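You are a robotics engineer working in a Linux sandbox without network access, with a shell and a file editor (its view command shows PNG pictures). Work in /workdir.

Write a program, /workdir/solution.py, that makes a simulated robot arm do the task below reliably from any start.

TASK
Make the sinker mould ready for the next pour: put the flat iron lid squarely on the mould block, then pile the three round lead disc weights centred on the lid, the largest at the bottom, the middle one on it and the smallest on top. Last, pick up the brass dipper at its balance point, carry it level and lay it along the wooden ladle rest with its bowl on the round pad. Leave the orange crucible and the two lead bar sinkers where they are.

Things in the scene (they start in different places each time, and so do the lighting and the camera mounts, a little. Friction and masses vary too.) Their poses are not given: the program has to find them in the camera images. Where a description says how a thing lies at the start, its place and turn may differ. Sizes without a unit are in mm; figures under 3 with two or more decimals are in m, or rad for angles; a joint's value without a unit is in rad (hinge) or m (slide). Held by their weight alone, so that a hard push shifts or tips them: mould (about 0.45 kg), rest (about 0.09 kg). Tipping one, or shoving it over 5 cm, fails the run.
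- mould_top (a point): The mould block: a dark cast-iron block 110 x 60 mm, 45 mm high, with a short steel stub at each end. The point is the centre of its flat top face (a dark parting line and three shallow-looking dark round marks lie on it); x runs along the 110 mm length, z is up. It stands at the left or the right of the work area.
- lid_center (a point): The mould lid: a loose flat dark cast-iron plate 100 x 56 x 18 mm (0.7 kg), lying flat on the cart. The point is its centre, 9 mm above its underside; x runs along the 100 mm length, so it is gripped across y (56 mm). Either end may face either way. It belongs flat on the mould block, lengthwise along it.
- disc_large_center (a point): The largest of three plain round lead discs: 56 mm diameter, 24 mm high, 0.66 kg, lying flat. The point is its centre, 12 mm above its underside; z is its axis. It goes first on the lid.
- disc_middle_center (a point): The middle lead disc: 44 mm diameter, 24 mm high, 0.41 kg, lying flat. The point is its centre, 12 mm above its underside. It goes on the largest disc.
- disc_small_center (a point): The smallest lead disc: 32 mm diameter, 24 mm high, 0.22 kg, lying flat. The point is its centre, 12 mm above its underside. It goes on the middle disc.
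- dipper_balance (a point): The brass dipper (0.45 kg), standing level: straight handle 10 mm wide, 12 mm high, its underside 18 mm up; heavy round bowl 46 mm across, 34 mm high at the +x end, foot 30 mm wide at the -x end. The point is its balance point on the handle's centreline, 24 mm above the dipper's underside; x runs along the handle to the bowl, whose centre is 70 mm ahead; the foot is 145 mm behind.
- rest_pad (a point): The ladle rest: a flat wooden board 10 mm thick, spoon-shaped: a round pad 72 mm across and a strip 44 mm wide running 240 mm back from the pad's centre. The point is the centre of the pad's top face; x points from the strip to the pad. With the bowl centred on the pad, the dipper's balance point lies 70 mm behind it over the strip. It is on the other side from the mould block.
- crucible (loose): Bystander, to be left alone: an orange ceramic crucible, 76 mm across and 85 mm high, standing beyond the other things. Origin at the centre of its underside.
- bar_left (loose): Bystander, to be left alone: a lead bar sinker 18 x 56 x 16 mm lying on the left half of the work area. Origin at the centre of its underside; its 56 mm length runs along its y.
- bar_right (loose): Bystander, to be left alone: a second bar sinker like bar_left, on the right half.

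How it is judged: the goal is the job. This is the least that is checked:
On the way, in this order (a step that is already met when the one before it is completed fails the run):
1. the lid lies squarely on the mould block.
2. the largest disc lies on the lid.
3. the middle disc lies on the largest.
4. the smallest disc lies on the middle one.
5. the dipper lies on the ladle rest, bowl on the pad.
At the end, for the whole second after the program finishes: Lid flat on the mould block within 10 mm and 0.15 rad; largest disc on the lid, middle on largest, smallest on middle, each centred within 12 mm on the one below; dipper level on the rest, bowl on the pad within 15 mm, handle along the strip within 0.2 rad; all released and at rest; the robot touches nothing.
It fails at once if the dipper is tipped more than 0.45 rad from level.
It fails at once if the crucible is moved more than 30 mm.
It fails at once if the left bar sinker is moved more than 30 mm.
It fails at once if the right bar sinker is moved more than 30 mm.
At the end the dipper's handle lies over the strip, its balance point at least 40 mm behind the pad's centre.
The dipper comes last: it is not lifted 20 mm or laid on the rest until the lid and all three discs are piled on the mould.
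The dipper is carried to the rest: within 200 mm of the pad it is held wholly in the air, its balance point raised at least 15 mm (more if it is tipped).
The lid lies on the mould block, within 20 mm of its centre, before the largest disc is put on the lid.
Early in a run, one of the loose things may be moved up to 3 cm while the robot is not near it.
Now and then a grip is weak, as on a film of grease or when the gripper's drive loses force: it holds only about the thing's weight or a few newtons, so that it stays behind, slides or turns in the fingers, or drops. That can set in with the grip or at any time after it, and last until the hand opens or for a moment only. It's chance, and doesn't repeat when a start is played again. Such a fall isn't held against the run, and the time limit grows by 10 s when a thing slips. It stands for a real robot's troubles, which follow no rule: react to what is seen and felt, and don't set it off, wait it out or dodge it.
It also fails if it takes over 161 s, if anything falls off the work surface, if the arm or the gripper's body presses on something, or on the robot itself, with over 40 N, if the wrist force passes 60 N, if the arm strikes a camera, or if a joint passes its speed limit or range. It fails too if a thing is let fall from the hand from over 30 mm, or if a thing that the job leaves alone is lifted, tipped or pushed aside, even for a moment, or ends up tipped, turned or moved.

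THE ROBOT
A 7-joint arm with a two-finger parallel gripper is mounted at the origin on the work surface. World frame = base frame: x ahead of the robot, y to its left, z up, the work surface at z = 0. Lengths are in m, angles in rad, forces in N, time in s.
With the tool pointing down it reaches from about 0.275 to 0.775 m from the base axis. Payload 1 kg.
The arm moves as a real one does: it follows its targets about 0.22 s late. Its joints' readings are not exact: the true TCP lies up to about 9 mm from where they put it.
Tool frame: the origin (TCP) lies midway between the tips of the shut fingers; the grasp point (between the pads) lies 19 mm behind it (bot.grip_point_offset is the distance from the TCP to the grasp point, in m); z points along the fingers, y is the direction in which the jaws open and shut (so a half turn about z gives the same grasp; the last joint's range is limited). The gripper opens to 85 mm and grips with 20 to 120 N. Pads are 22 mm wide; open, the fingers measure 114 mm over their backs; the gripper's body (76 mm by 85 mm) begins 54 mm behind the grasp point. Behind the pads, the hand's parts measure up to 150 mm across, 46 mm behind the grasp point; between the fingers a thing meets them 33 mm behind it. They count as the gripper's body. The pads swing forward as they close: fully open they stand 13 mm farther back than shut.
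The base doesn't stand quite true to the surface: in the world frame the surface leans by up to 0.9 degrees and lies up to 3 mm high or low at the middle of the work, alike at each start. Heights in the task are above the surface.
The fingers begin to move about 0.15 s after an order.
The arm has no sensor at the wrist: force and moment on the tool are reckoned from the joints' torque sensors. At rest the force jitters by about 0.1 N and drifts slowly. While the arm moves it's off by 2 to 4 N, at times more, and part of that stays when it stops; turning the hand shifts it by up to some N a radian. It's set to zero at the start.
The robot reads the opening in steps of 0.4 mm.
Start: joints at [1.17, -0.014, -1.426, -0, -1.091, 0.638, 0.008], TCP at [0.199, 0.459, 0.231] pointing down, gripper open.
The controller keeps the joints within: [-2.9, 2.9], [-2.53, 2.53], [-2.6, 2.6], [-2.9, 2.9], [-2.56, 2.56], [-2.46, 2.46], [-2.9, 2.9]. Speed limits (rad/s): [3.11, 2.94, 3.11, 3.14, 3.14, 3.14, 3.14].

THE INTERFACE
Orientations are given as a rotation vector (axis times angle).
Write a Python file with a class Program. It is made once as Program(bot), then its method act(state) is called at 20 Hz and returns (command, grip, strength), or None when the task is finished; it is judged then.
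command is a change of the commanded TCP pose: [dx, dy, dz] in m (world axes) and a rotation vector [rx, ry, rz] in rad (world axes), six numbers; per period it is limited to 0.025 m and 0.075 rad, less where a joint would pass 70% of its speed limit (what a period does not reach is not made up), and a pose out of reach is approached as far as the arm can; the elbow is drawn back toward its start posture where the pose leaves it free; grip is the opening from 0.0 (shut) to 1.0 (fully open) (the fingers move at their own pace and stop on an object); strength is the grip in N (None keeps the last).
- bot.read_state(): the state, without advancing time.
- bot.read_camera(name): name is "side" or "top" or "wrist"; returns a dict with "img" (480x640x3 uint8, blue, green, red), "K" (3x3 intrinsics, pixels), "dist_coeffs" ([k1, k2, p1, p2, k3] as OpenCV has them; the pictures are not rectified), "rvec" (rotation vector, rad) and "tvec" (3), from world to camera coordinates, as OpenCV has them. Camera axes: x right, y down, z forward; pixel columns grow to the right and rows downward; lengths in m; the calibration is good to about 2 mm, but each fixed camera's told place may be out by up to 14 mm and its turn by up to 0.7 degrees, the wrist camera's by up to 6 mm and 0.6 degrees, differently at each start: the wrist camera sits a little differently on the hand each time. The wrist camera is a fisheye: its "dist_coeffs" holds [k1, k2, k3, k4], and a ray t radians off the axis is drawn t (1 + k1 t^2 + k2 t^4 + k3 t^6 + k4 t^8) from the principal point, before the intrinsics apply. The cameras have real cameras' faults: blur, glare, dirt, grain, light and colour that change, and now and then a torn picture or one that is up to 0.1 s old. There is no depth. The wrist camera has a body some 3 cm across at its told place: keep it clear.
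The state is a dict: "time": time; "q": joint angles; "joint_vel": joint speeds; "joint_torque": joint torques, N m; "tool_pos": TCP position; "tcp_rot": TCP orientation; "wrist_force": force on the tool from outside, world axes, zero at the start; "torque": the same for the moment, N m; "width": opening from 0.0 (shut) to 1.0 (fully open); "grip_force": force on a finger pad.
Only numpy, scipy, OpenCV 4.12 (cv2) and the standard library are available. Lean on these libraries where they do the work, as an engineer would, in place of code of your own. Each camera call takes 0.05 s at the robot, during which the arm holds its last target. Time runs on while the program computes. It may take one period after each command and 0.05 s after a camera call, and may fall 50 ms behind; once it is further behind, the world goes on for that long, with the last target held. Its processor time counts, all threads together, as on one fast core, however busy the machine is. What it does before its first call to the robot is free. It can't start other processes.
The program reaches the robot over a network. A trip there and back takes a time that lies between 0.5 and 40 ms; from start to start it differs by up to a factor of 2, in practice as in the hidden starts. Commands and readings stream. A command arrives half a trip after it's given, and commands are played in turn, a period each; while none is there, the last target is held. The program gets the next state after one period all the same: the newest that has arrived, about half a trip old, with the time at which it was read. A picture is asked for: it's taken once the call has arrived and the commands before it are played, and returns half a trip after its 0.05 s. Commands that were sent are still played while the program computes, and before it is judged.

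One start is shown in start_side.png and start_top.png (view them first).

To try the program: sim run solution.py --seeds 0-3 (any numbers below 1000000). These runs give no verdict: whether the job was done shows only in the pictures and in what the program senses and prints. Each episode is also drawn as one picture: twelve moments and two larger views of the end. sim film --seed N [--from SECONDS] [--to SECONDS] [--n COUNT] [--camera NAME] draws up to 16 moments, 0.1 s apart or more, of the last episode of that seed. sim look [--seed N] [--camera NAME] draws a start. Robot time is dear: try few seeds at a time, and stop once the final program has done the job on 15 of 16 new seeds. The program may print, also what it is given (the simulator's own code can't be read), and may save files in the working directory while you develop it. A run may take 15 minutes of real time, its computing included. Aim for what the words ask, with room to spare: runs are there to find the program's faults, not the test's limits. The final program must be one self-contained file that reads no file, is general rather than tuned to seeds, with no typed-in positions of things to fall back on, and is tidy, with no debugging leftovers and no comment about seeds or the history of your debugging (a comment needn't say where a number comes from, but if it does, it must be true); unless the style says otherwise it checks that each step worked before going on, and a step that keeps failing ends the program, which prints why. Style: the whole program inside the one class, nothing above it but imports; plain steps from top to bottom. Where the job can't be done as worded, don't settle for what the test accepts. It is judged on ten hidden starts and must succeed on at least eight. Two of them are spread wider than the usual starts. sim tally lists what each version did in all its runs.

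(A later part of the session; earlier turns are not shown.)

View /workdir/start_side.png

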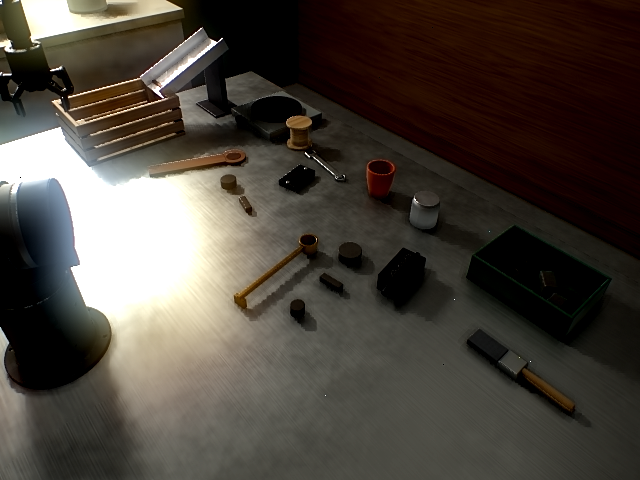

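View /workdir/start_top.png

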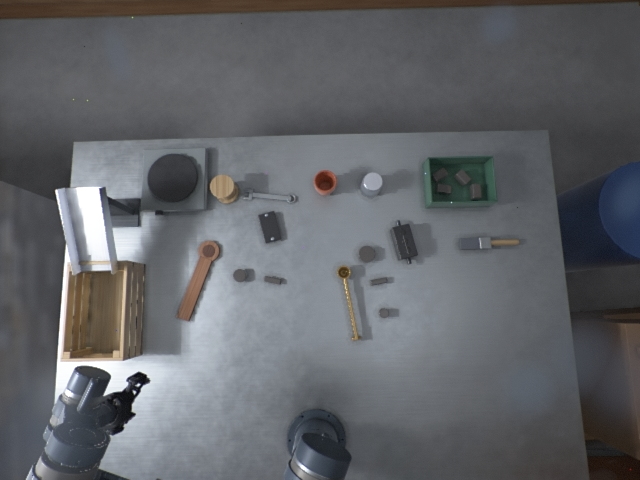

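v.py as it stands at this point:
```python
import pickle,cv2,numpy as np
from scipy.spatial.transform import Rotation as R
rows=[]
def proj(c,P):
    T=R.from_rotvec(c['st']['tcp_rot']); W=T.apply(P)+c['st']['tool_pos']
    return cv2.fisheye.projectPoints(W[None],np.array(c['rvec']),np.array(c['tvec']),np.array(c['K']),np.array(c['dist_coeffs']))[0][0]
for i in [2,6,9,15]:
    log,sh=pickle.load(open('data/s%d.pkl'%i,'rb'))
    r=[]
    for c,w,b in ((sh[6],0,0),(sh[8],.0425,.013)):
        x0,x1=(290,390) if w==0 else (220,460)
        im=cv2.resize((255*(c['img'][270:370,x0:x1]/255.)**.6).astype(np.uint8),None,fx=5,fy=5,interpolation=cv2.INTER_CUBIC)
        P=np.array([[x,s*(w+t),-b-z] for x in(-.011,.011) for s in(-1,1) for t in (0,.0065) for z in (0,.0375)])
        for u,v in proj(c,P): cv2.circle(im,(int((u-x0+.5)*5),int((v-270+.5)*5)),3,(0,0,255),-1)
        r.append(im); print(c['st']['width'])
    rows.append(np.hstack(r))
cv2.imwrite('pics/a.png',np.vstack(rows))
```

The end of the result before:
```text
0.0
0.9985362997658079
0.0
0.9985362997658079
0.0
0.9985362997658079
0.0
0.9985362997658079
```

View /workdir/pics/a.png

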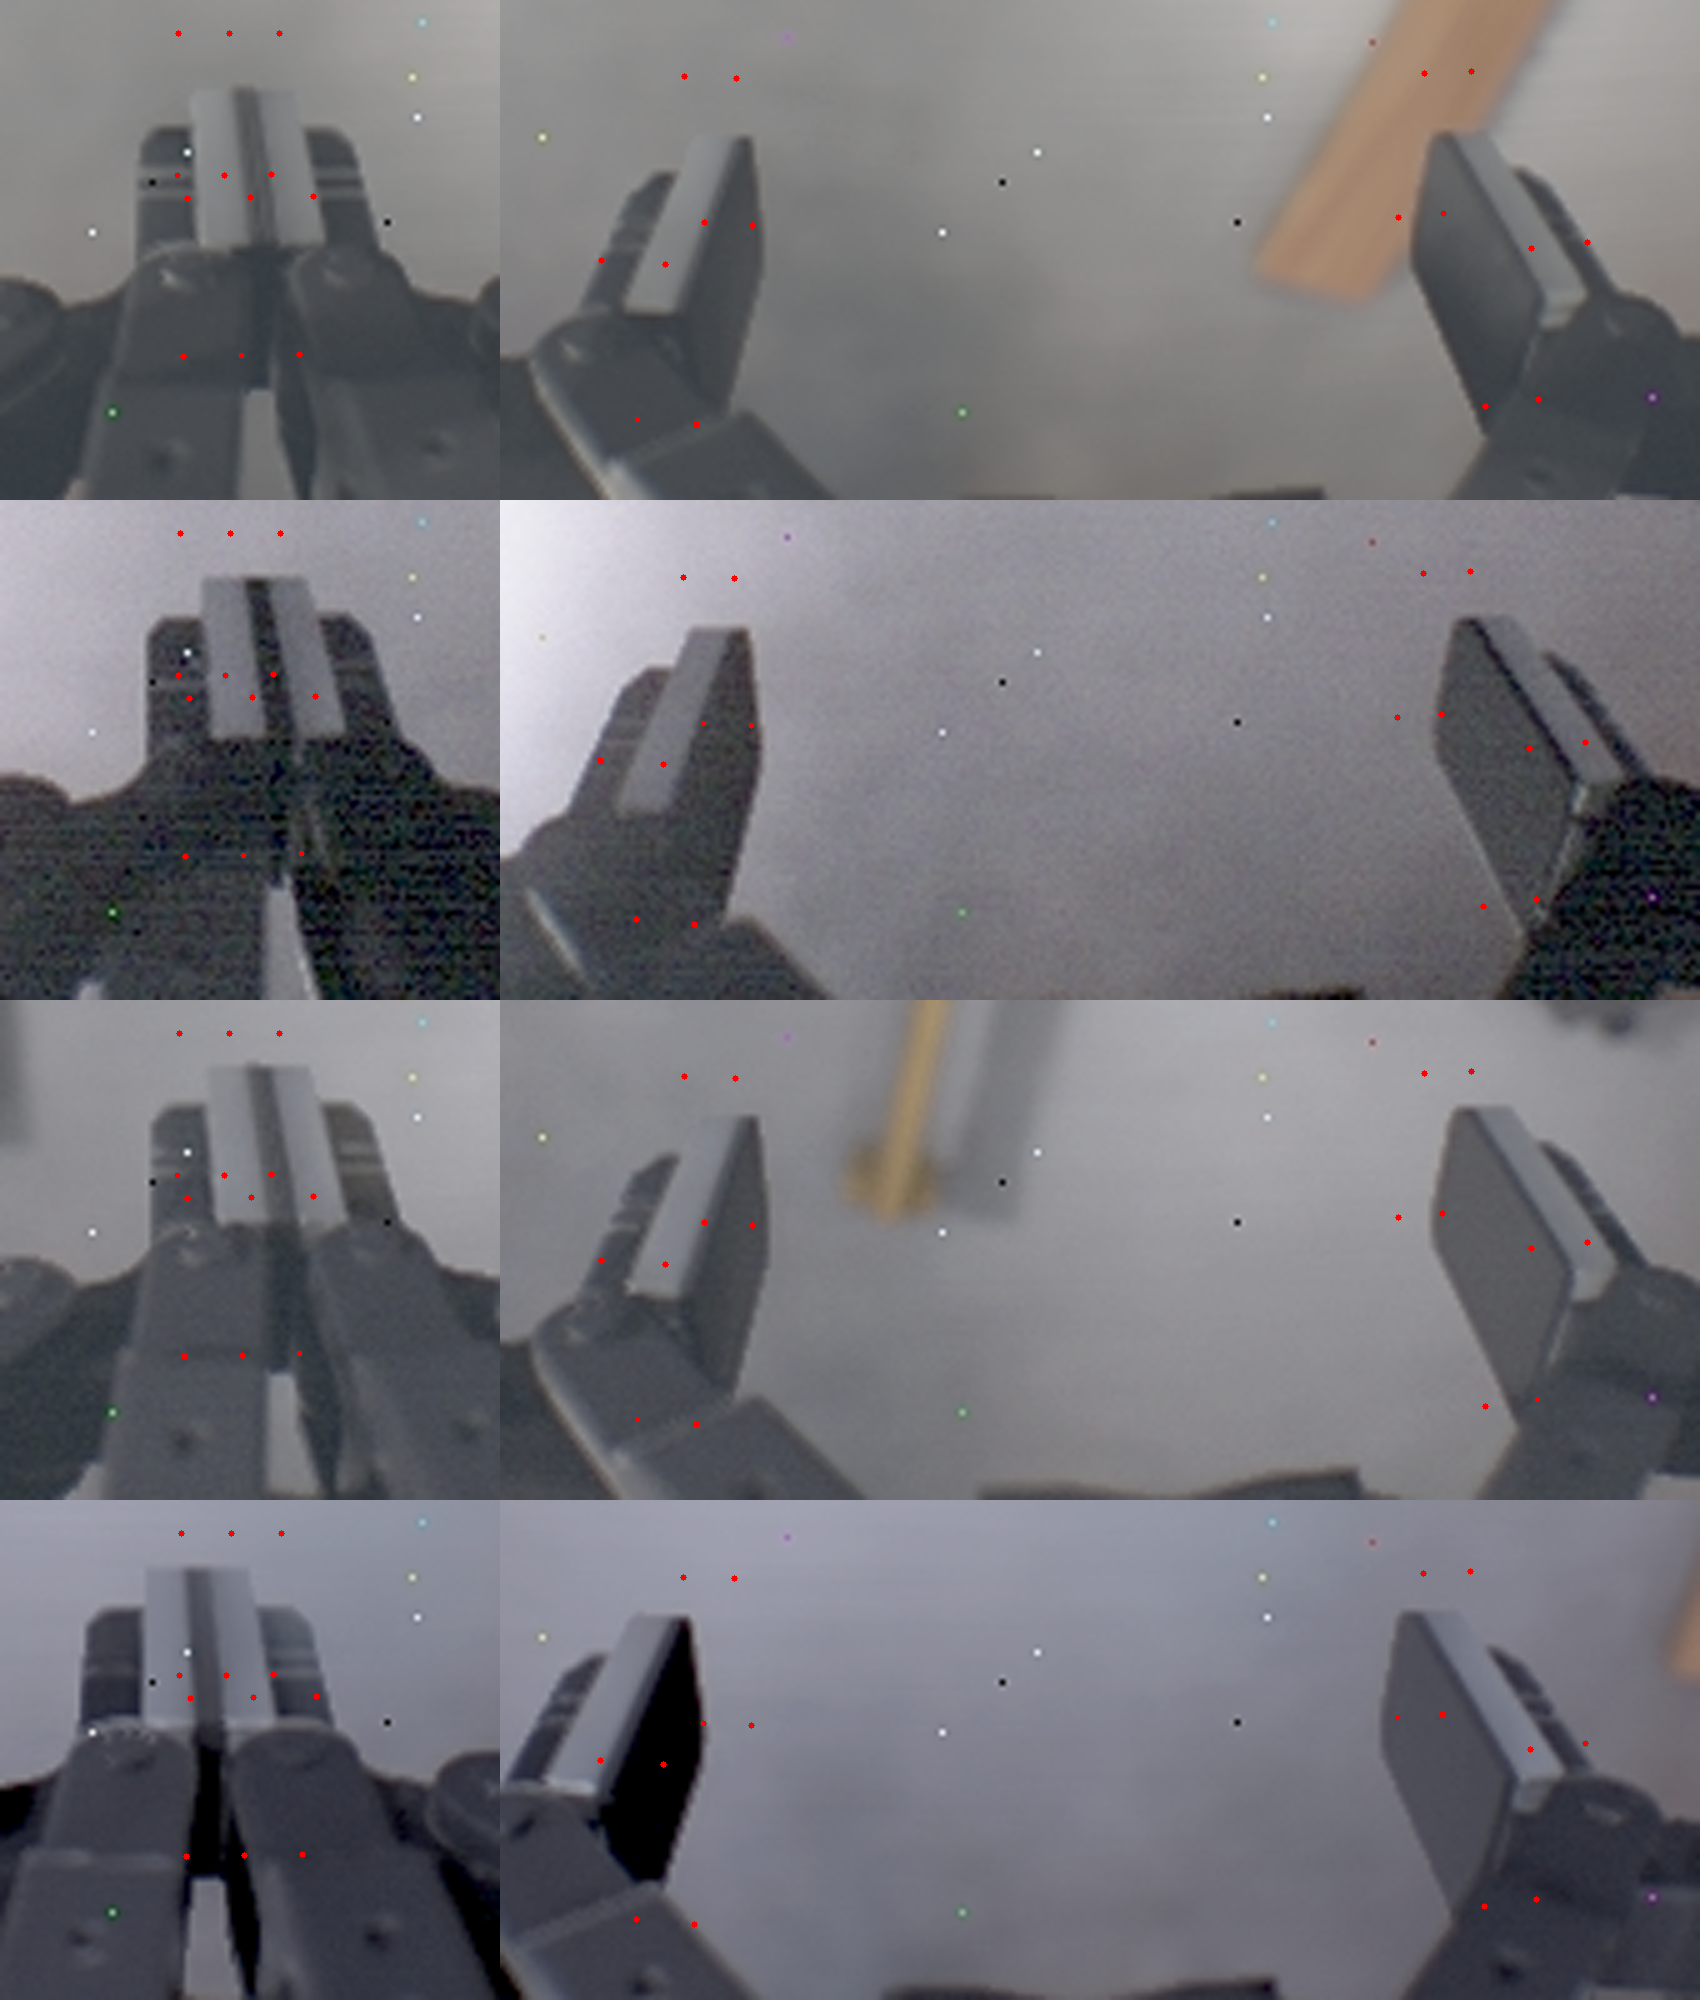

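```bash
cd /workdir; cat > v.py <<'E'
import pickle,cv2,numpy as np
rows=[]
for i,k in [(2,8),(3,8),(6,8),(9,8),(14,6),(15,8)]:
    log,sh=pickle.load(open('data/s%d.pkl'%i,'rb'))
    im=cv2.medianBlur(sh[k]['img'],3)[20:320,130:530].astype(np.float32)
    l=np.log(cv2.GaussianBlur(im,(0,0),1.2)+12)
    L=l.mean(2); c=cv2.GaussianBlur(l[...,2]-l[...,0],(0,0),1.); 
    g=lambda x:np.hypot(cv2.Sobel(x,-1,1,0),cv2.Sobel(x,-1,0,1))/8
    f=lambda x:cv2.cvtColor(np.clip(x,0,255).astype(np.uint8),cv2.COLOR_GRAY2BGR)
    rows.append(np.hstack([im.astype(np.uint8),f(g(L)*3000),f(128+(c-np.median(c))*500),f(g(c)*8000)]))
cv2.imwrite('pics/a.png',np.vstack(rows))
E
python3 v.py
```

View /workdir/pics/a.png

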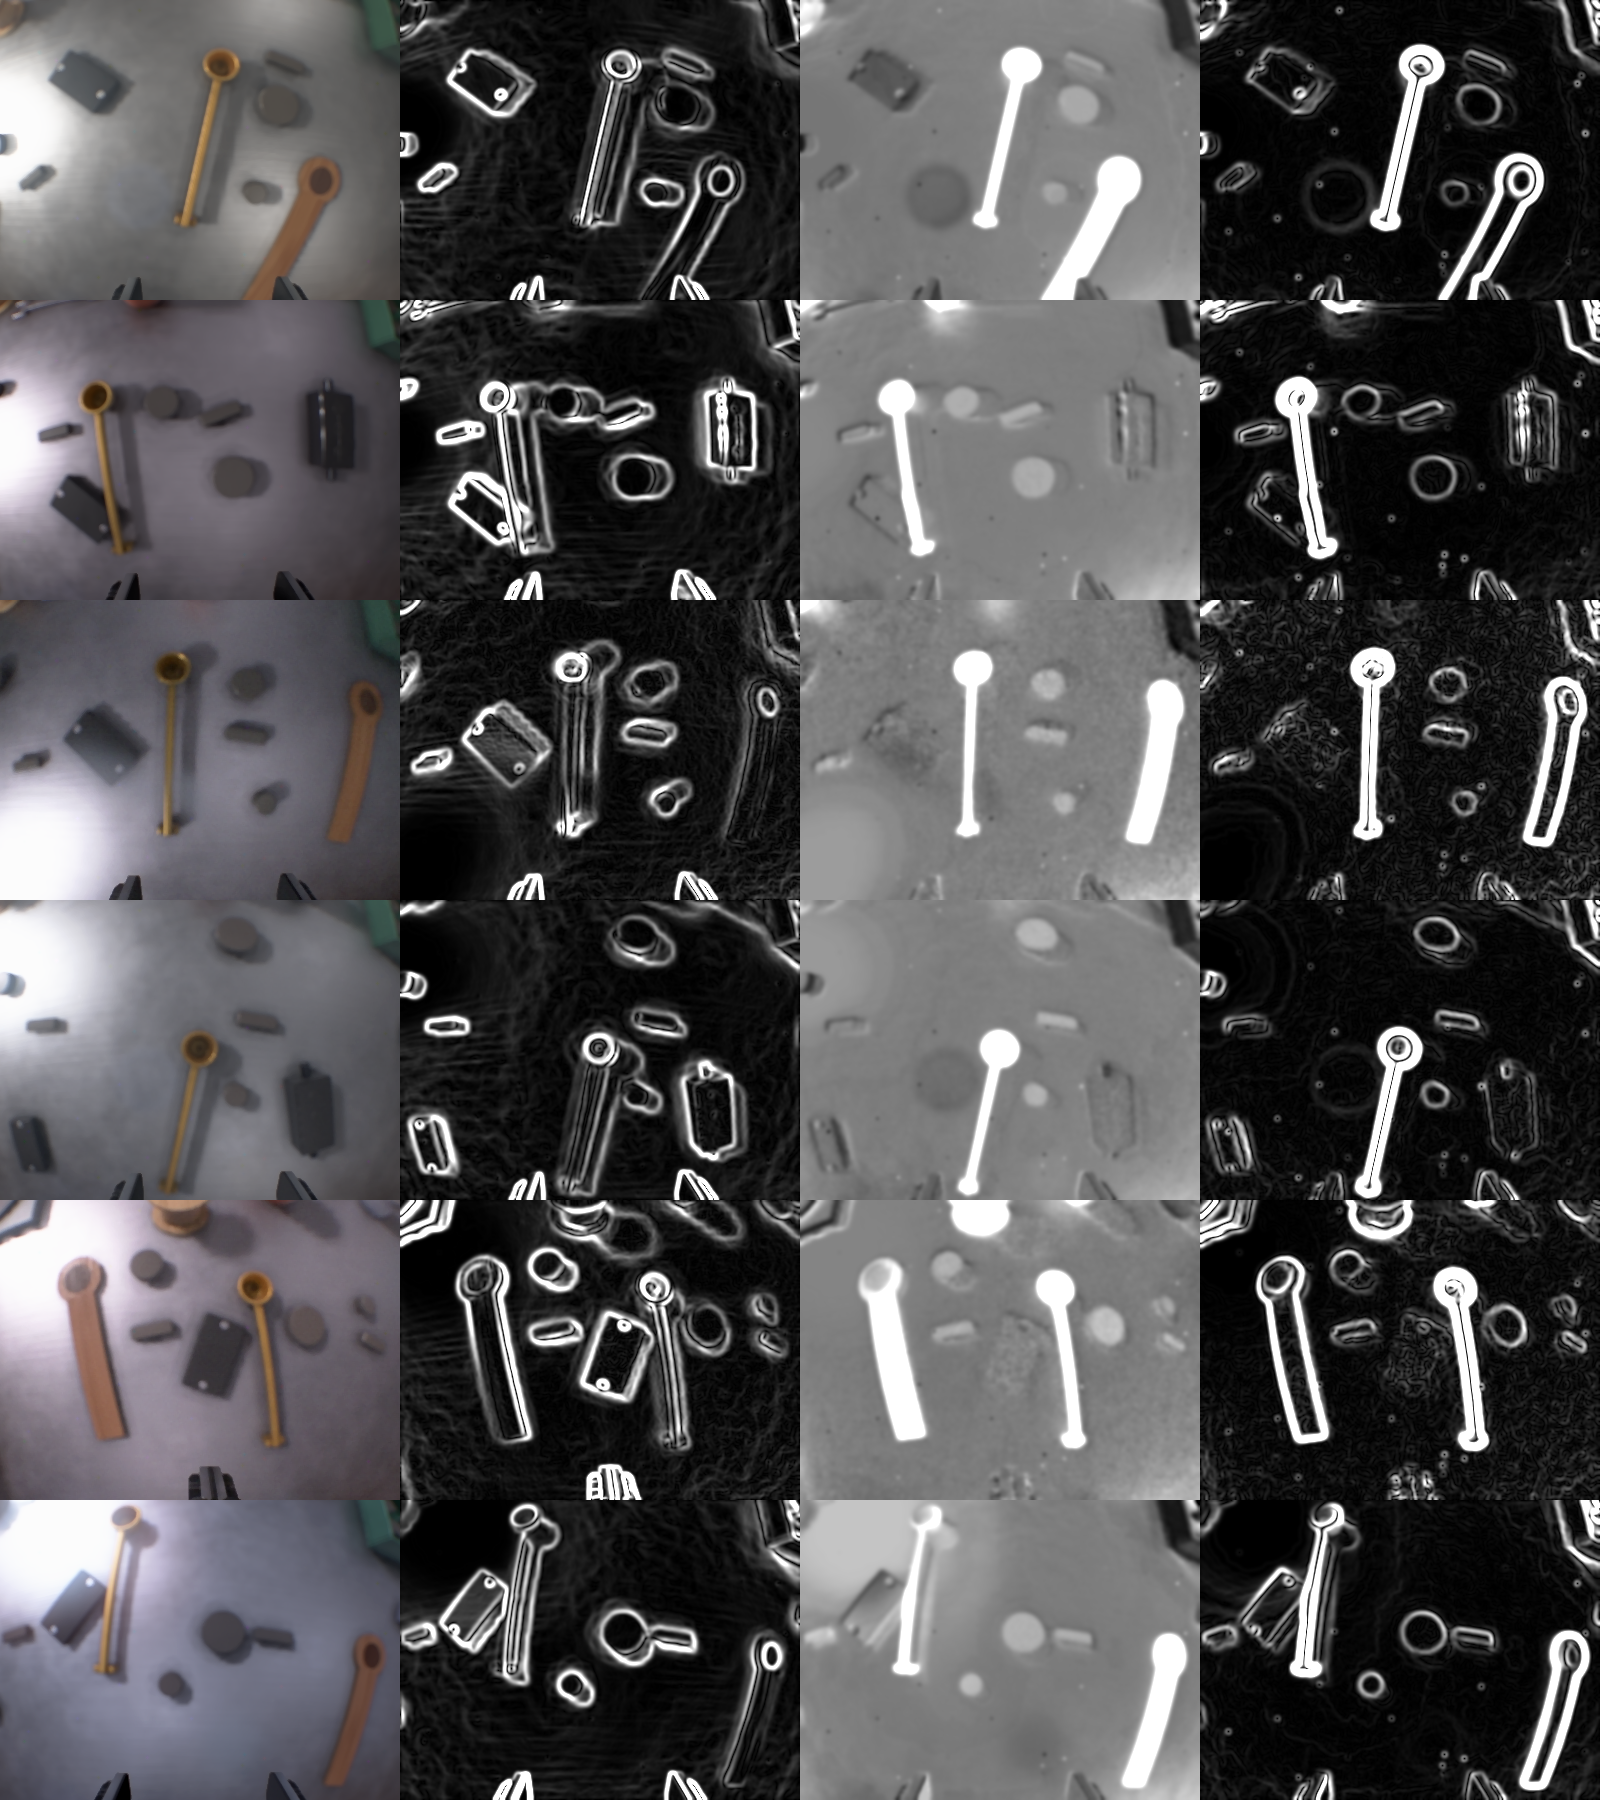

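```bash
cd /workdir; cat > vis.py <<'E'
from types import SimpleNamespace

import cv2
import numpy as np
from scipy import ndimage
from scipy.spatial.transform import Rotation


class Program:
    # A thing is a set of upright prisms (x of centre, half length, half width, bottom, top);
    # a half width of None makes a cylinder. Its pose is (x, y, z of the underside, yaw, pitch).
    PARTS = {
        "rest": [(0, .036, None, 0, .010), (-.120, .120, .022, 0, .010)],
        "dipper": [(.070, .023, None, .008, .034), (-.046, .099, .005, .018, .030),
                   (-.145, .005, .015, 0, .018)],
        "mould": [(0, .055, .030, 0, .045)],
        "lid": [(0, .050, .028, 0, .018)],
        "large": [(0, .028, None, 0, .024)],
        "middle": [(0, .022, None, 0, .024)],
        "small": [(0, .016, None, 0, .024)],
        "bar_a": [(0, .028, .009, 0, .016)],
        "bar_b": [(0, .028, .009, 0, .016)],
    }
    # How a thing stands out from the table: weights of being darker and of being warmer.
    IRON, LEAD, WARM = (1., 0.), (.35, 2.2), (0., .6)
    LOOKS = {"rest": WARM, "dipper": WARM, "mould": IRON, "lid": IRON, "large": LEAD,
             "middle": LEAD, "small": LEAD, "bar_a": LEAD, "bar_b": LEAD}
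    OPENING = .085

    def __init__(self, bot):
        self.bot = bot
        self.eye_shift = np.zeros(3)
        self.models = {name: self.outline(name) for name in self.PARTS}
        self.poses = {}

    # ---- geometry

    def part_gap(self, part, local):
        """Signed distance from points in a thing's frame to one part's footprint."""
        cx, a, b = part[:3]
        x, y = np.abs(local[..., 0] - cx), np.abs(local[..., 1])
        if b is None:
            return np.hypot(x, y) - a
        return np.hypot(np.maximum(x - a, 0), np.maximum(y - b, 0)) + np.minimum(np.maximum(x - a, y - b), 0)

    def gap(self, name, pose, points, above=-1.):
        """Signed distance from points to the footprint of a thing's parts that rise over a height."""
        local = (points[..., :2] - pose[:2]) @ self.turn(pose[3])[:2, :2]
        gaps = [self.part_gap(part, local) for part in self.PARTS[name] if pose[2] + part[4] > above]
        return np.min(gaps, axis=0) if gaps else np.ones(points.shape[:-1])

    @staticmethod
    def turn(yaw, pitch=0.):
        return Rotation.from_euler("yz", np.stack(np.broadcast_arrays(pitch, yaw), -1)).as_matrix()

    def outline(self, name):
        """Points along a thing's upper and lower edges, with their outward normals."""
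        rows = []
        for part in self.PARTS[name]:
            cx, a, b, bottom, top = part
            if b is None:
                angle = np.linspace(0, 2 * np.pi, 44, endpoint=False)
                normal = np.c_[np.cos(angle), np.sin(angle)]
                xy = a * normal
            else:
                u, v = (np.linspace(.002 - h, h - .002, max(3, int(h / .002))) for h in (a, b))
                xy = np.vstack([np.c_[u, 0 * u + b], np.c_[0 * v + a, v]])
                normal = np.repeat([[0., 1.], [1., 0.]], [len(u), len(v)], axis=0)
                xy, normal = np.vstack([xy, -xy]), np.vstack([normal, -normal])
            xy = xy + [cx, 0]
            free = np.ones(len(xy), bool)
            for other in self.PARTS[name]:
                if other is not part:
                    free &= self.part_gap(other, xy) > .001
            rows += [np.c_[xy, np.full(len(xy), z), normal, np.full(len(xy), z == top)][free] for z in (top, bottom)]
        rows = np.vstack(rows)
        normals = np.c_[rows[:, 3:5], np.zeros(len(rows))]
        return SimpleNamespace(points=rows[:, :3], normals=normals, tangents=np.cross([0, 0, 1.], normals),
                               upper=rows[:, 5] > 0, looks=self.LOOKS[name])

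    @staticmethod
    def pad_setback(opening):
        """How far the finger tips stand behind the TCP at an opening."""
        return .013 * (opening / .085) ** 2.3

    # ---- vision

    def make_view(self, shot, state):
        tool = Rotation.from_rotvec(state["tcp_rot"]).as_matrix()
        rot = Rotation.from_rotvec(np.ravel(shot["rvec"])).as_matrix()
        log = np.log(cv2.GaussianBlur(cv2.medianBlur(shot["img"], 3).astype(np.float32), (0, 0), 1.) + 15)
        return SimpleNamespace(
            light=cv2.transform(log, np.full((1, 3), 1 / 3)), warmth=cv2.GaussianBlur(log[..., 2] - log[..., 0], (0, 0), 1.),
            K=np.array(shot["K"], float), dist=np.array(shot["dist_coeffs"], float), rot=rot,
            eye=tool @ self.eye_shift - rot.T @ np.ravel(shot["tvec"]), tool=tool,
            tcp=np.array(state["tool_pos"]), opening=state["width"] * self.OPENING)

    @staticmethod
    def project(view, points):
        rays = (points.reshape(-1, 3) - view.eye) @ view.rot.T
        flat = rays[:, :2] / np.maximum(rays[:, 2:], 1e-3)
        return cv2.fisheye.distortPoints(flat[None], view.K, view.dist).reshape(points.shape[:-1] + (2,))

    @staticmethod
    def sample(image, pixels):
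        return cv2.remap(image, pixels.astype(np.float32), None, cv2.INTER_LINEAR, borderMode=cv2.BORDER_REPLICATE)

    def in_sight(self, view, points, pixels):
        """Which points are in the picture and not behind the hand."""
        seen = (np.abs(pixels - (320, 240)) < (300, 234)).all(-1)
        eye, local = (view.eye - view.tcp) @ view.tool, (points - view.tcp) @ view.tool
        for face in (-.012, .012):
            share = (eye[0] - face) / np.maximum(eye[0] - local[..., 0], 1e-6)
            y, z = (eye[i] + share * (local[..., i] - eye[i]) for i in (1, 2))
            finger = (z < .003 - self.pad_setback(view.opening)) & (np.abs(y) > view.opening / 2 - .003)
            seen &= ~((share < 1) & (np.abs(y) < view.opening / 2 + .02 - np.minimum(z + .02, 0)) & (finger | (z < -.055)))
        return seen

    def plan_view(self, view, grid, z):
        """Pixels at which a view shows a level grid of points, and how much to trust each."""
        points = np.dstack([grid, np.full(grid.shape[:2], z)])
        pixels = self.project(view, points)
        slope = ((grid - view.eye[:2]) ** 2).sum(-1) / (view.eye[2] - z) ** 2
        return pixels, self.in_sight(view, points, pixels) / (1 + 3 * slope) ** 2

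    def candidates(self, name, views, low, high, floor, yaws, count, cache):
        """Best places and turns for a thing's footprint among the edges seen in a rectangle."""
        step, model = .003, self.models[name]
        margin = np.abs(model.points[:, :2]).max() if len(yaws) < 20 else .04
        grid = np.stack(np.meshgrid(*[np.arange(a - margin, b + margin, step) for a, b in zip(low, high)]), -1)
        bottom, top = self.PARTS[name][0][3:]
        key = (model.looks, top)
        if key not in cache:
            field, total = np.zeros(grid.shape), np.full(grid.shape[:2], .05)
            for view in views:
                image = model.looks[0] * view.light - model.looks[1] * view.warmth
                for z, side in ((top, 1), (bottom, -1)):
                    pixels, trust = self.plan_view(view, grid, floor + z)
                    slope = np.dstack(np.gradient(self.sample(image, pixels))[::-1])
                    size = np.linalg.norm(slope, axis=-1) + 1e-9
                    facing = (slope * (grid - view.eye[:2])).sum(-1) / size
                    share = np.clip(.5 + side * facing / .04, 0, 1)
                    field += slope * (trust * share / np.hypot(size, .05))[..., None]
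                    total += trust / 2
            cache[key] = cv2.split((field / total[..., None]).astype(np.float32))
        best, best_yaw = np.full(grid.shape[:2], -1., np.float32), np.zeros(grid.shape[:2])
        for yaw in yaws:
            turn = self.turn(yaw)[:2, :2]
            cells = np.rint(model.points[model.upper, :2] @ turn.T / step).astype(int)
            corner = np.minimum(cells.min(0), 0)
            kernel = np.zeros(tuple(np.maximum(cells.max(0), 0)[::-1] - corner[::-1] + 1) + (2,), np.float32)
            np.add.at(kernel, tuple((cells - corner).T[::-1]), model.normals[model.upper, :2] @ turn.T / len(cells))
            match = sum(cv2.filter2D(plane, -1, kernel[..., i], anchor=tuple(map(int, -corner)), borderType=cv2.BORDER_CONSTANT)
                        for i, plane in enumerate(cache[key]))
            best_yaw[match > best] = yaw
            best = np.maximum(best, match)
        peak = (best == ndimage.maximum_filter(best, 7)) & ((grid >= low) & (grid <= high)).all(-1)
        found = np.c_[grid[peak], np.full(peak.sum(), floor), best_yaw[peak], np.zeros(peak.sum())]
        return found[np.argsort(-best[peak])][:count]

    def edge_profiles(self, model, view, pose, reach):
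        """For each visible model edge point: pixel, outward direction and edge strength along it."""
        turn = self.turn(pose[3], pose[4])
        points = model.points @ turn.T + pose[:3]
        sight = view.eye - points
        facing = (model.normals @ turn.T * sight).sum(1) / np.linalg.norm(sight, axis=1)
        pixels, ahead = self.project(view, np.stack([points, points + .001 * model.tangents @ turn.T]))
        keep = (model.upper | (facing > .1)) & self.in_sight(view, points, pixels)
        if keep.sum() < 6:
            return None
        along = (ahead - pixels)[keep]
        out = along[:, ::-1] * [-1, 1] / np.linalg.norm(along, axis=1, keepdims=True)
        line = pixels[keep, None] + out[:, None] * np.arange(-reach - 1, reach + 2)[:, None]
        light, warmth = (np.gradient(self.sample(image, line), axis=1)[:, 1:-1] for image in (view.light, view.warmth))
        strength = np.maximum(model.looks[0] * light - model.looks[1] * warmth, .3 * model.looks[0] * np.abs(light))
        crease = (model.upper & (facing > .1))[keep]
        strength[crease] = np.abs(light[crease]) * model.looks[0]
        trust = np.where(crease, .15, 1.) * (sight[keep, 2] / np.linalg.norm(sight[keep], axis=1)) ** 4
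        return SimpleNamespace(keep=keep, out=out, strength=strength, trust=trust, crease=crease)

    def fit(self, model, views, start, spread, reaches=(7, 5, 3, 3)):
        """Pull a model's edges onto the edges in the views. Returns the pose and a score of 0 to 1."""
        pose, spread, score = np.array(start, float), np.r_[spread, .6], 0.
        for reach in reaches:
            rows, misses, weights, trusts, goods = [], [], [], [], []
            nudged = pose + np.vstack([np.zeros(5), np.eye(5) * 1e-4])
            points = model.points @ self.turn(nudged[:, 3], nudged[:, 4]).transpose(0, 2, 1) + nudged[:, None, :3]
            for view in views:
                edge = self.edge_profiles(model, view, pose, reach)
                if edge is None:
                    continue
                offsets = np.arange(-reach, reach + 1)
                peak = np.argmax((edge.strength * np.exp(-.5 * (offsets / reach) ** 2))[:, 1:-1], axis=1) + 1
                before, at, after = (edge.strength[np.arange(len(peak)), peak + i] for i in (-1, 0, 1))
                miss = offsets[peak] + np.clip(.5 * (after - before) / np.maximum(2 * at - before - after, 1e-6), -1, 1)
                pixels = self.project(view, points[:, edge.keep])
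                rows.append(np.c_[((pixels[1:] - pixels[0]) * edge.out).sum(-1).T / 1e-4, ~edge.crease])
                misses.append(miss)
                goods.append(at ** 2 / (at ** 2 + .015 ** 2))
                trusts.append(edge.trust)
            if not rows:
                return pose, 0.
            rows, miss, good, trust = np.vstack(rows), *map(np.concatenate, (misses, goods, trusts))
            change = np.zeros(6)
            for scale in (reach, reach / 2, reach / 3, reach / 3):
                weight = .3 * trust * good / (1 + ((miss - rows @ change) / scale) ** 2) ** 2
                change = np.linalg.solve((rows.T * weight) @ rows + np.diag(spread ** -2.),
                                         (rows.T * weight) @ miss + np.r_[start - pose, 0] / spread ** 2)
            pose += change[:5]
            left = miss - rows[:, :5] @ change[:5] - rows[:, 5] * np.clip(change[5], -.7, .7)
            score = (trust * good * np.exp(-.5 * (left / 1.2) ** 2)).sum() / (trust.sum() + 5)
            self.bias = change[5]
        return pose, score

    def calibrate_eye(self, views):
        """Shift the told camera place so that the open finger pads appear where they are."""
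        view = SimpleNamespace(**vars(views[0]))
        light = np.mean([v.light for v in views], axis=0)
        half, tip = view.opening / 2, -self.pad_setback(view.opening)
        u = np.linspace(.1, .9, 14)[:, None]
        points, inward = [], []
        for side in (-1, 1):
            corners = np.array([[.011, side * (half + .004), tip], [.011, side * half, tip], [-.011, side * half, tip], [-.011, side * half, tip - .033]])
            for a, b in zip(corners, corners[1:]):
                points.append(a + u * (b - a))
                inward.append(np.tile(side * (b - a) / np.linalg.norm(b - a), (len(u), 1)))
        points = np.vstack(points) @ view.tool.T + view.tcp
        along = self.project(view, points + .001 * np.vstack(inward) @ view.tool.T) - self.project(view, points)
        out = along[:, ::-1] * [1, -1] / np.linalg.norm(along, axis=1, keepdims=True)
        shift = np.zeros(3)
        for span, count in ((.012, 17), (.0016, 9), (.0005, 7)):
            shifts = shift + np.stack(np.meshgrid(*[np.linspace(-span, span, count)] * 3), -1).reshape(-1, 3)
            pixels = self.project(view, points - (shifts @ view.tool.T)[:, None])
            contrast = np.tanh(3 * (self.sample(light, pixels + out) - self.sample(light, pixels - out))).mean(1)
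            shift = shifts[np.argmax(contrast)]
        return shift, contrast.max()

    def yaws(self, name):
        if name in ("large", "middle", "small"):
            return [0.]
        return np.arange(-np.pi, np.pi, .07) if name in ("rest", "dipper") else np.arange(-np.pi / 2, np.pi / 2, .13)

    def overlap(self, name, pose, others):
        """Whether a thing at this pose would lie well inside one of the others."""
        points = self.models[name].points @ self.turn(pose[3]).T * .6 + pose[:3]
        return any(np.mean(self.gap(other, at, points) < .002) > .25 for other, at in others.items())

    def find_all(self, views):
        cache, found, floor, scores = {}, {}, 0., {}
        for name in self.PARTS:
            starts = self.candidates(name, views, (.26, -.50), (.76, .50), floor, self.yaws(name), 3 if name in ("rest", "dipper") else 14, cache)
            starts = [p for p in starts if not self.overlap(name, p, found)][:5]
            fits = [self.fit(self.models[name], views, p, (.02, .02, .006, .3, 1e-4)) for p in starts]
            fits.sort(key=lambda f: -f[1])
            found[name] = fits[0][0]
            scores[name] = [round(f[1], 2) for f in fits]
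            if name == "dipper":
                floor = np.mean([p[2] for p in found.values()])
        return found, scores
E
cat > t.py <<'E'
import pickle,cv2,numpy as np,time
from vis import Program
cv2.setNumThreads(1)
np.set_printoptions(precision=4,suppress=True,linewidth=150)
def draw(P,v,img,poses,s=1):
    im=cv2.resize(img,None,fx=s,fy=s,interpolation=cv2.INTER_CUBIC)
    for n,p in poses.items():
        m=P.models[n]; e=P.edge_profiles(m,v,p,2)
        if e is None: continue
        px=P.project(v,(m.points@P.turn(p[3],p[4]).T+p[:3])[e.keep])
        for u in px: cv2.circle(im,tuple(np.rint((u+.5)*s-.5).astype(int)),0 if s<2 else 1,(0,255,0),-1)
        cv2.putText(im,n,tuple((px[0]*s).astype(int)),0,.4,(0,0,255))
    return im
if __name__=='__main__':
  rows=[]
  for i in [2,3,6,9,11,14,15,10]:
    log,sh=pickle.load(open('data/s%d.pkl'%i,'rb'))
    P=Program(None); t=time.process_time()
    P.eye_shift,q=P.calibrate_eye([P.make_view(c,c['st']) for c in sh[8::2]+[sh[3]]])
    print(i,P.eye_shift,q,time.process_time()-t)
    V=[P.make_view(c,c['st']) for c in sh[4::2]]
    f,sc=P.find_all(V); print(time.process_time()-t)
    for n in f: print('  ',n,f[n],*sc[n])
    rows.append(np.hstack([draw(P,v,c['img'],f)[:360,60:580] for v,c in zip(V,sh[4::2])]))
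  cv2.imwrite('pics/a.png',np.vstack(rows[:4]));cv2.imwrite('pics/b.png',np.vstack(rows[4:]))
E
OMP_NUM_THREADS=1 python3 t.py
```

```text
2 [ 0.0035  0.0077 -0.0141] 0.12077206 0.12464446399999995
Traceback (most recent call last):
  File "/workdir/t.py", line 22, in <module>
    f,sc=P.find_all(V); print(time.process_time()-t)
         ~~~~~~~~~~^^^
  File "/workdir/vis.py", line 251, in find_all
    starts = self.candidates(name, views, (.26, -.50), (.76, .50), floor, self.yaws(name), 3 if name in ("rest", "dipper") else 14, cache)
  File "/workdir/vis.py", line 155, in candidates
    best_yaw[match > best] = yaw
             ^^^^^^^^^^^^
ValueError: operands could not be broadcast together with shapes (352,186) (348,182)
```

```bash
cd /workdir; python3 - <<'E'
s=open('vis.py').read()
a=s.index("        key = (model.looks, top)"); b=s.index("        best, best_yaw =")
blk=s[a:b].split('\n')[2:-2]
s=s[:a]+'\n'.join(l[4:] for l in blk)+"\n        field = cv2.split((field / total[..., None]).astype(np.float32))\n"+s[b:]
s=s.replace("cache[key]","field").replace(", cache)",")").replace("cache, found, floor, scores = {}, ","found, floor, scores = ")
s=s.replace("np.abs(model.points[:, :2]).max() if len(yaws) < 20 else .04","min(np.abs(model.points[:, :2]).max() + .01, .15)")
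s=s.replace("out = along[:, ::-1] * [1, -1]","out = along[:, ::-1] * [-1, 1]")
open('vis.py','w').write(s)
E
OMP_NUM_THREADS=1 python3 t.py
```

```text
2 [ 0.0064 -0.0015  0.0035] 0.6778365 0.12075697699999999
7.184287253
   rest [ 0.491  -0.2855 -0.0027 -0.3714 -0.    ] 0.8 0.54 0.17
   dipper [ 0.5714 -0.1123 -0.0007 -0.2123  0.    ] 0.63 0.51 0.46
   mould [ 0.4304  0.35   -0.0046 -0.4188 -0.    ] 0.55 0.44 0.38 0.28 0.24
   lid [ 0.6325  0.0488 -0.0084  0.8731  0.    ] 0.5 0.33 0.29 0.26
   large [ 0.594  -0.2074 -0.0042 -0.0002  0.    ] 0.41 0.21 0.17
   middle [ 0.564   0.2369 -0.0056 -0.0002  0.    ] 0.38 0.21 0.2 0.14
   small [ 0.4701 -0.1799 -0.0074 -0.0002  0.    ] 0.54 0.27 0.24
   bar_a [ 0.6599 -0.2202 -0.0005  1.3367 -0.    ] 0.44 0.36
   bar_b [ 0.4996  0.1624 -0.0012 -1.0583 -0.    ] 0.36
3 [ 0.0014 -0.0013  0.0065] 0.7759198 0.10102789300000037
Traceback (most recent call last):
  File "/workdir/t.py", line 22, in <module>
    f,sc=P.find_all(V); print(time.process_time()-t)
         ~~~~~~~~~~^^^
  File "/workdir/vis.py", line 253, in find_all
    found[name] = fits[0][0]
                  ~~~~^^^
IndexError: list index out of range
```

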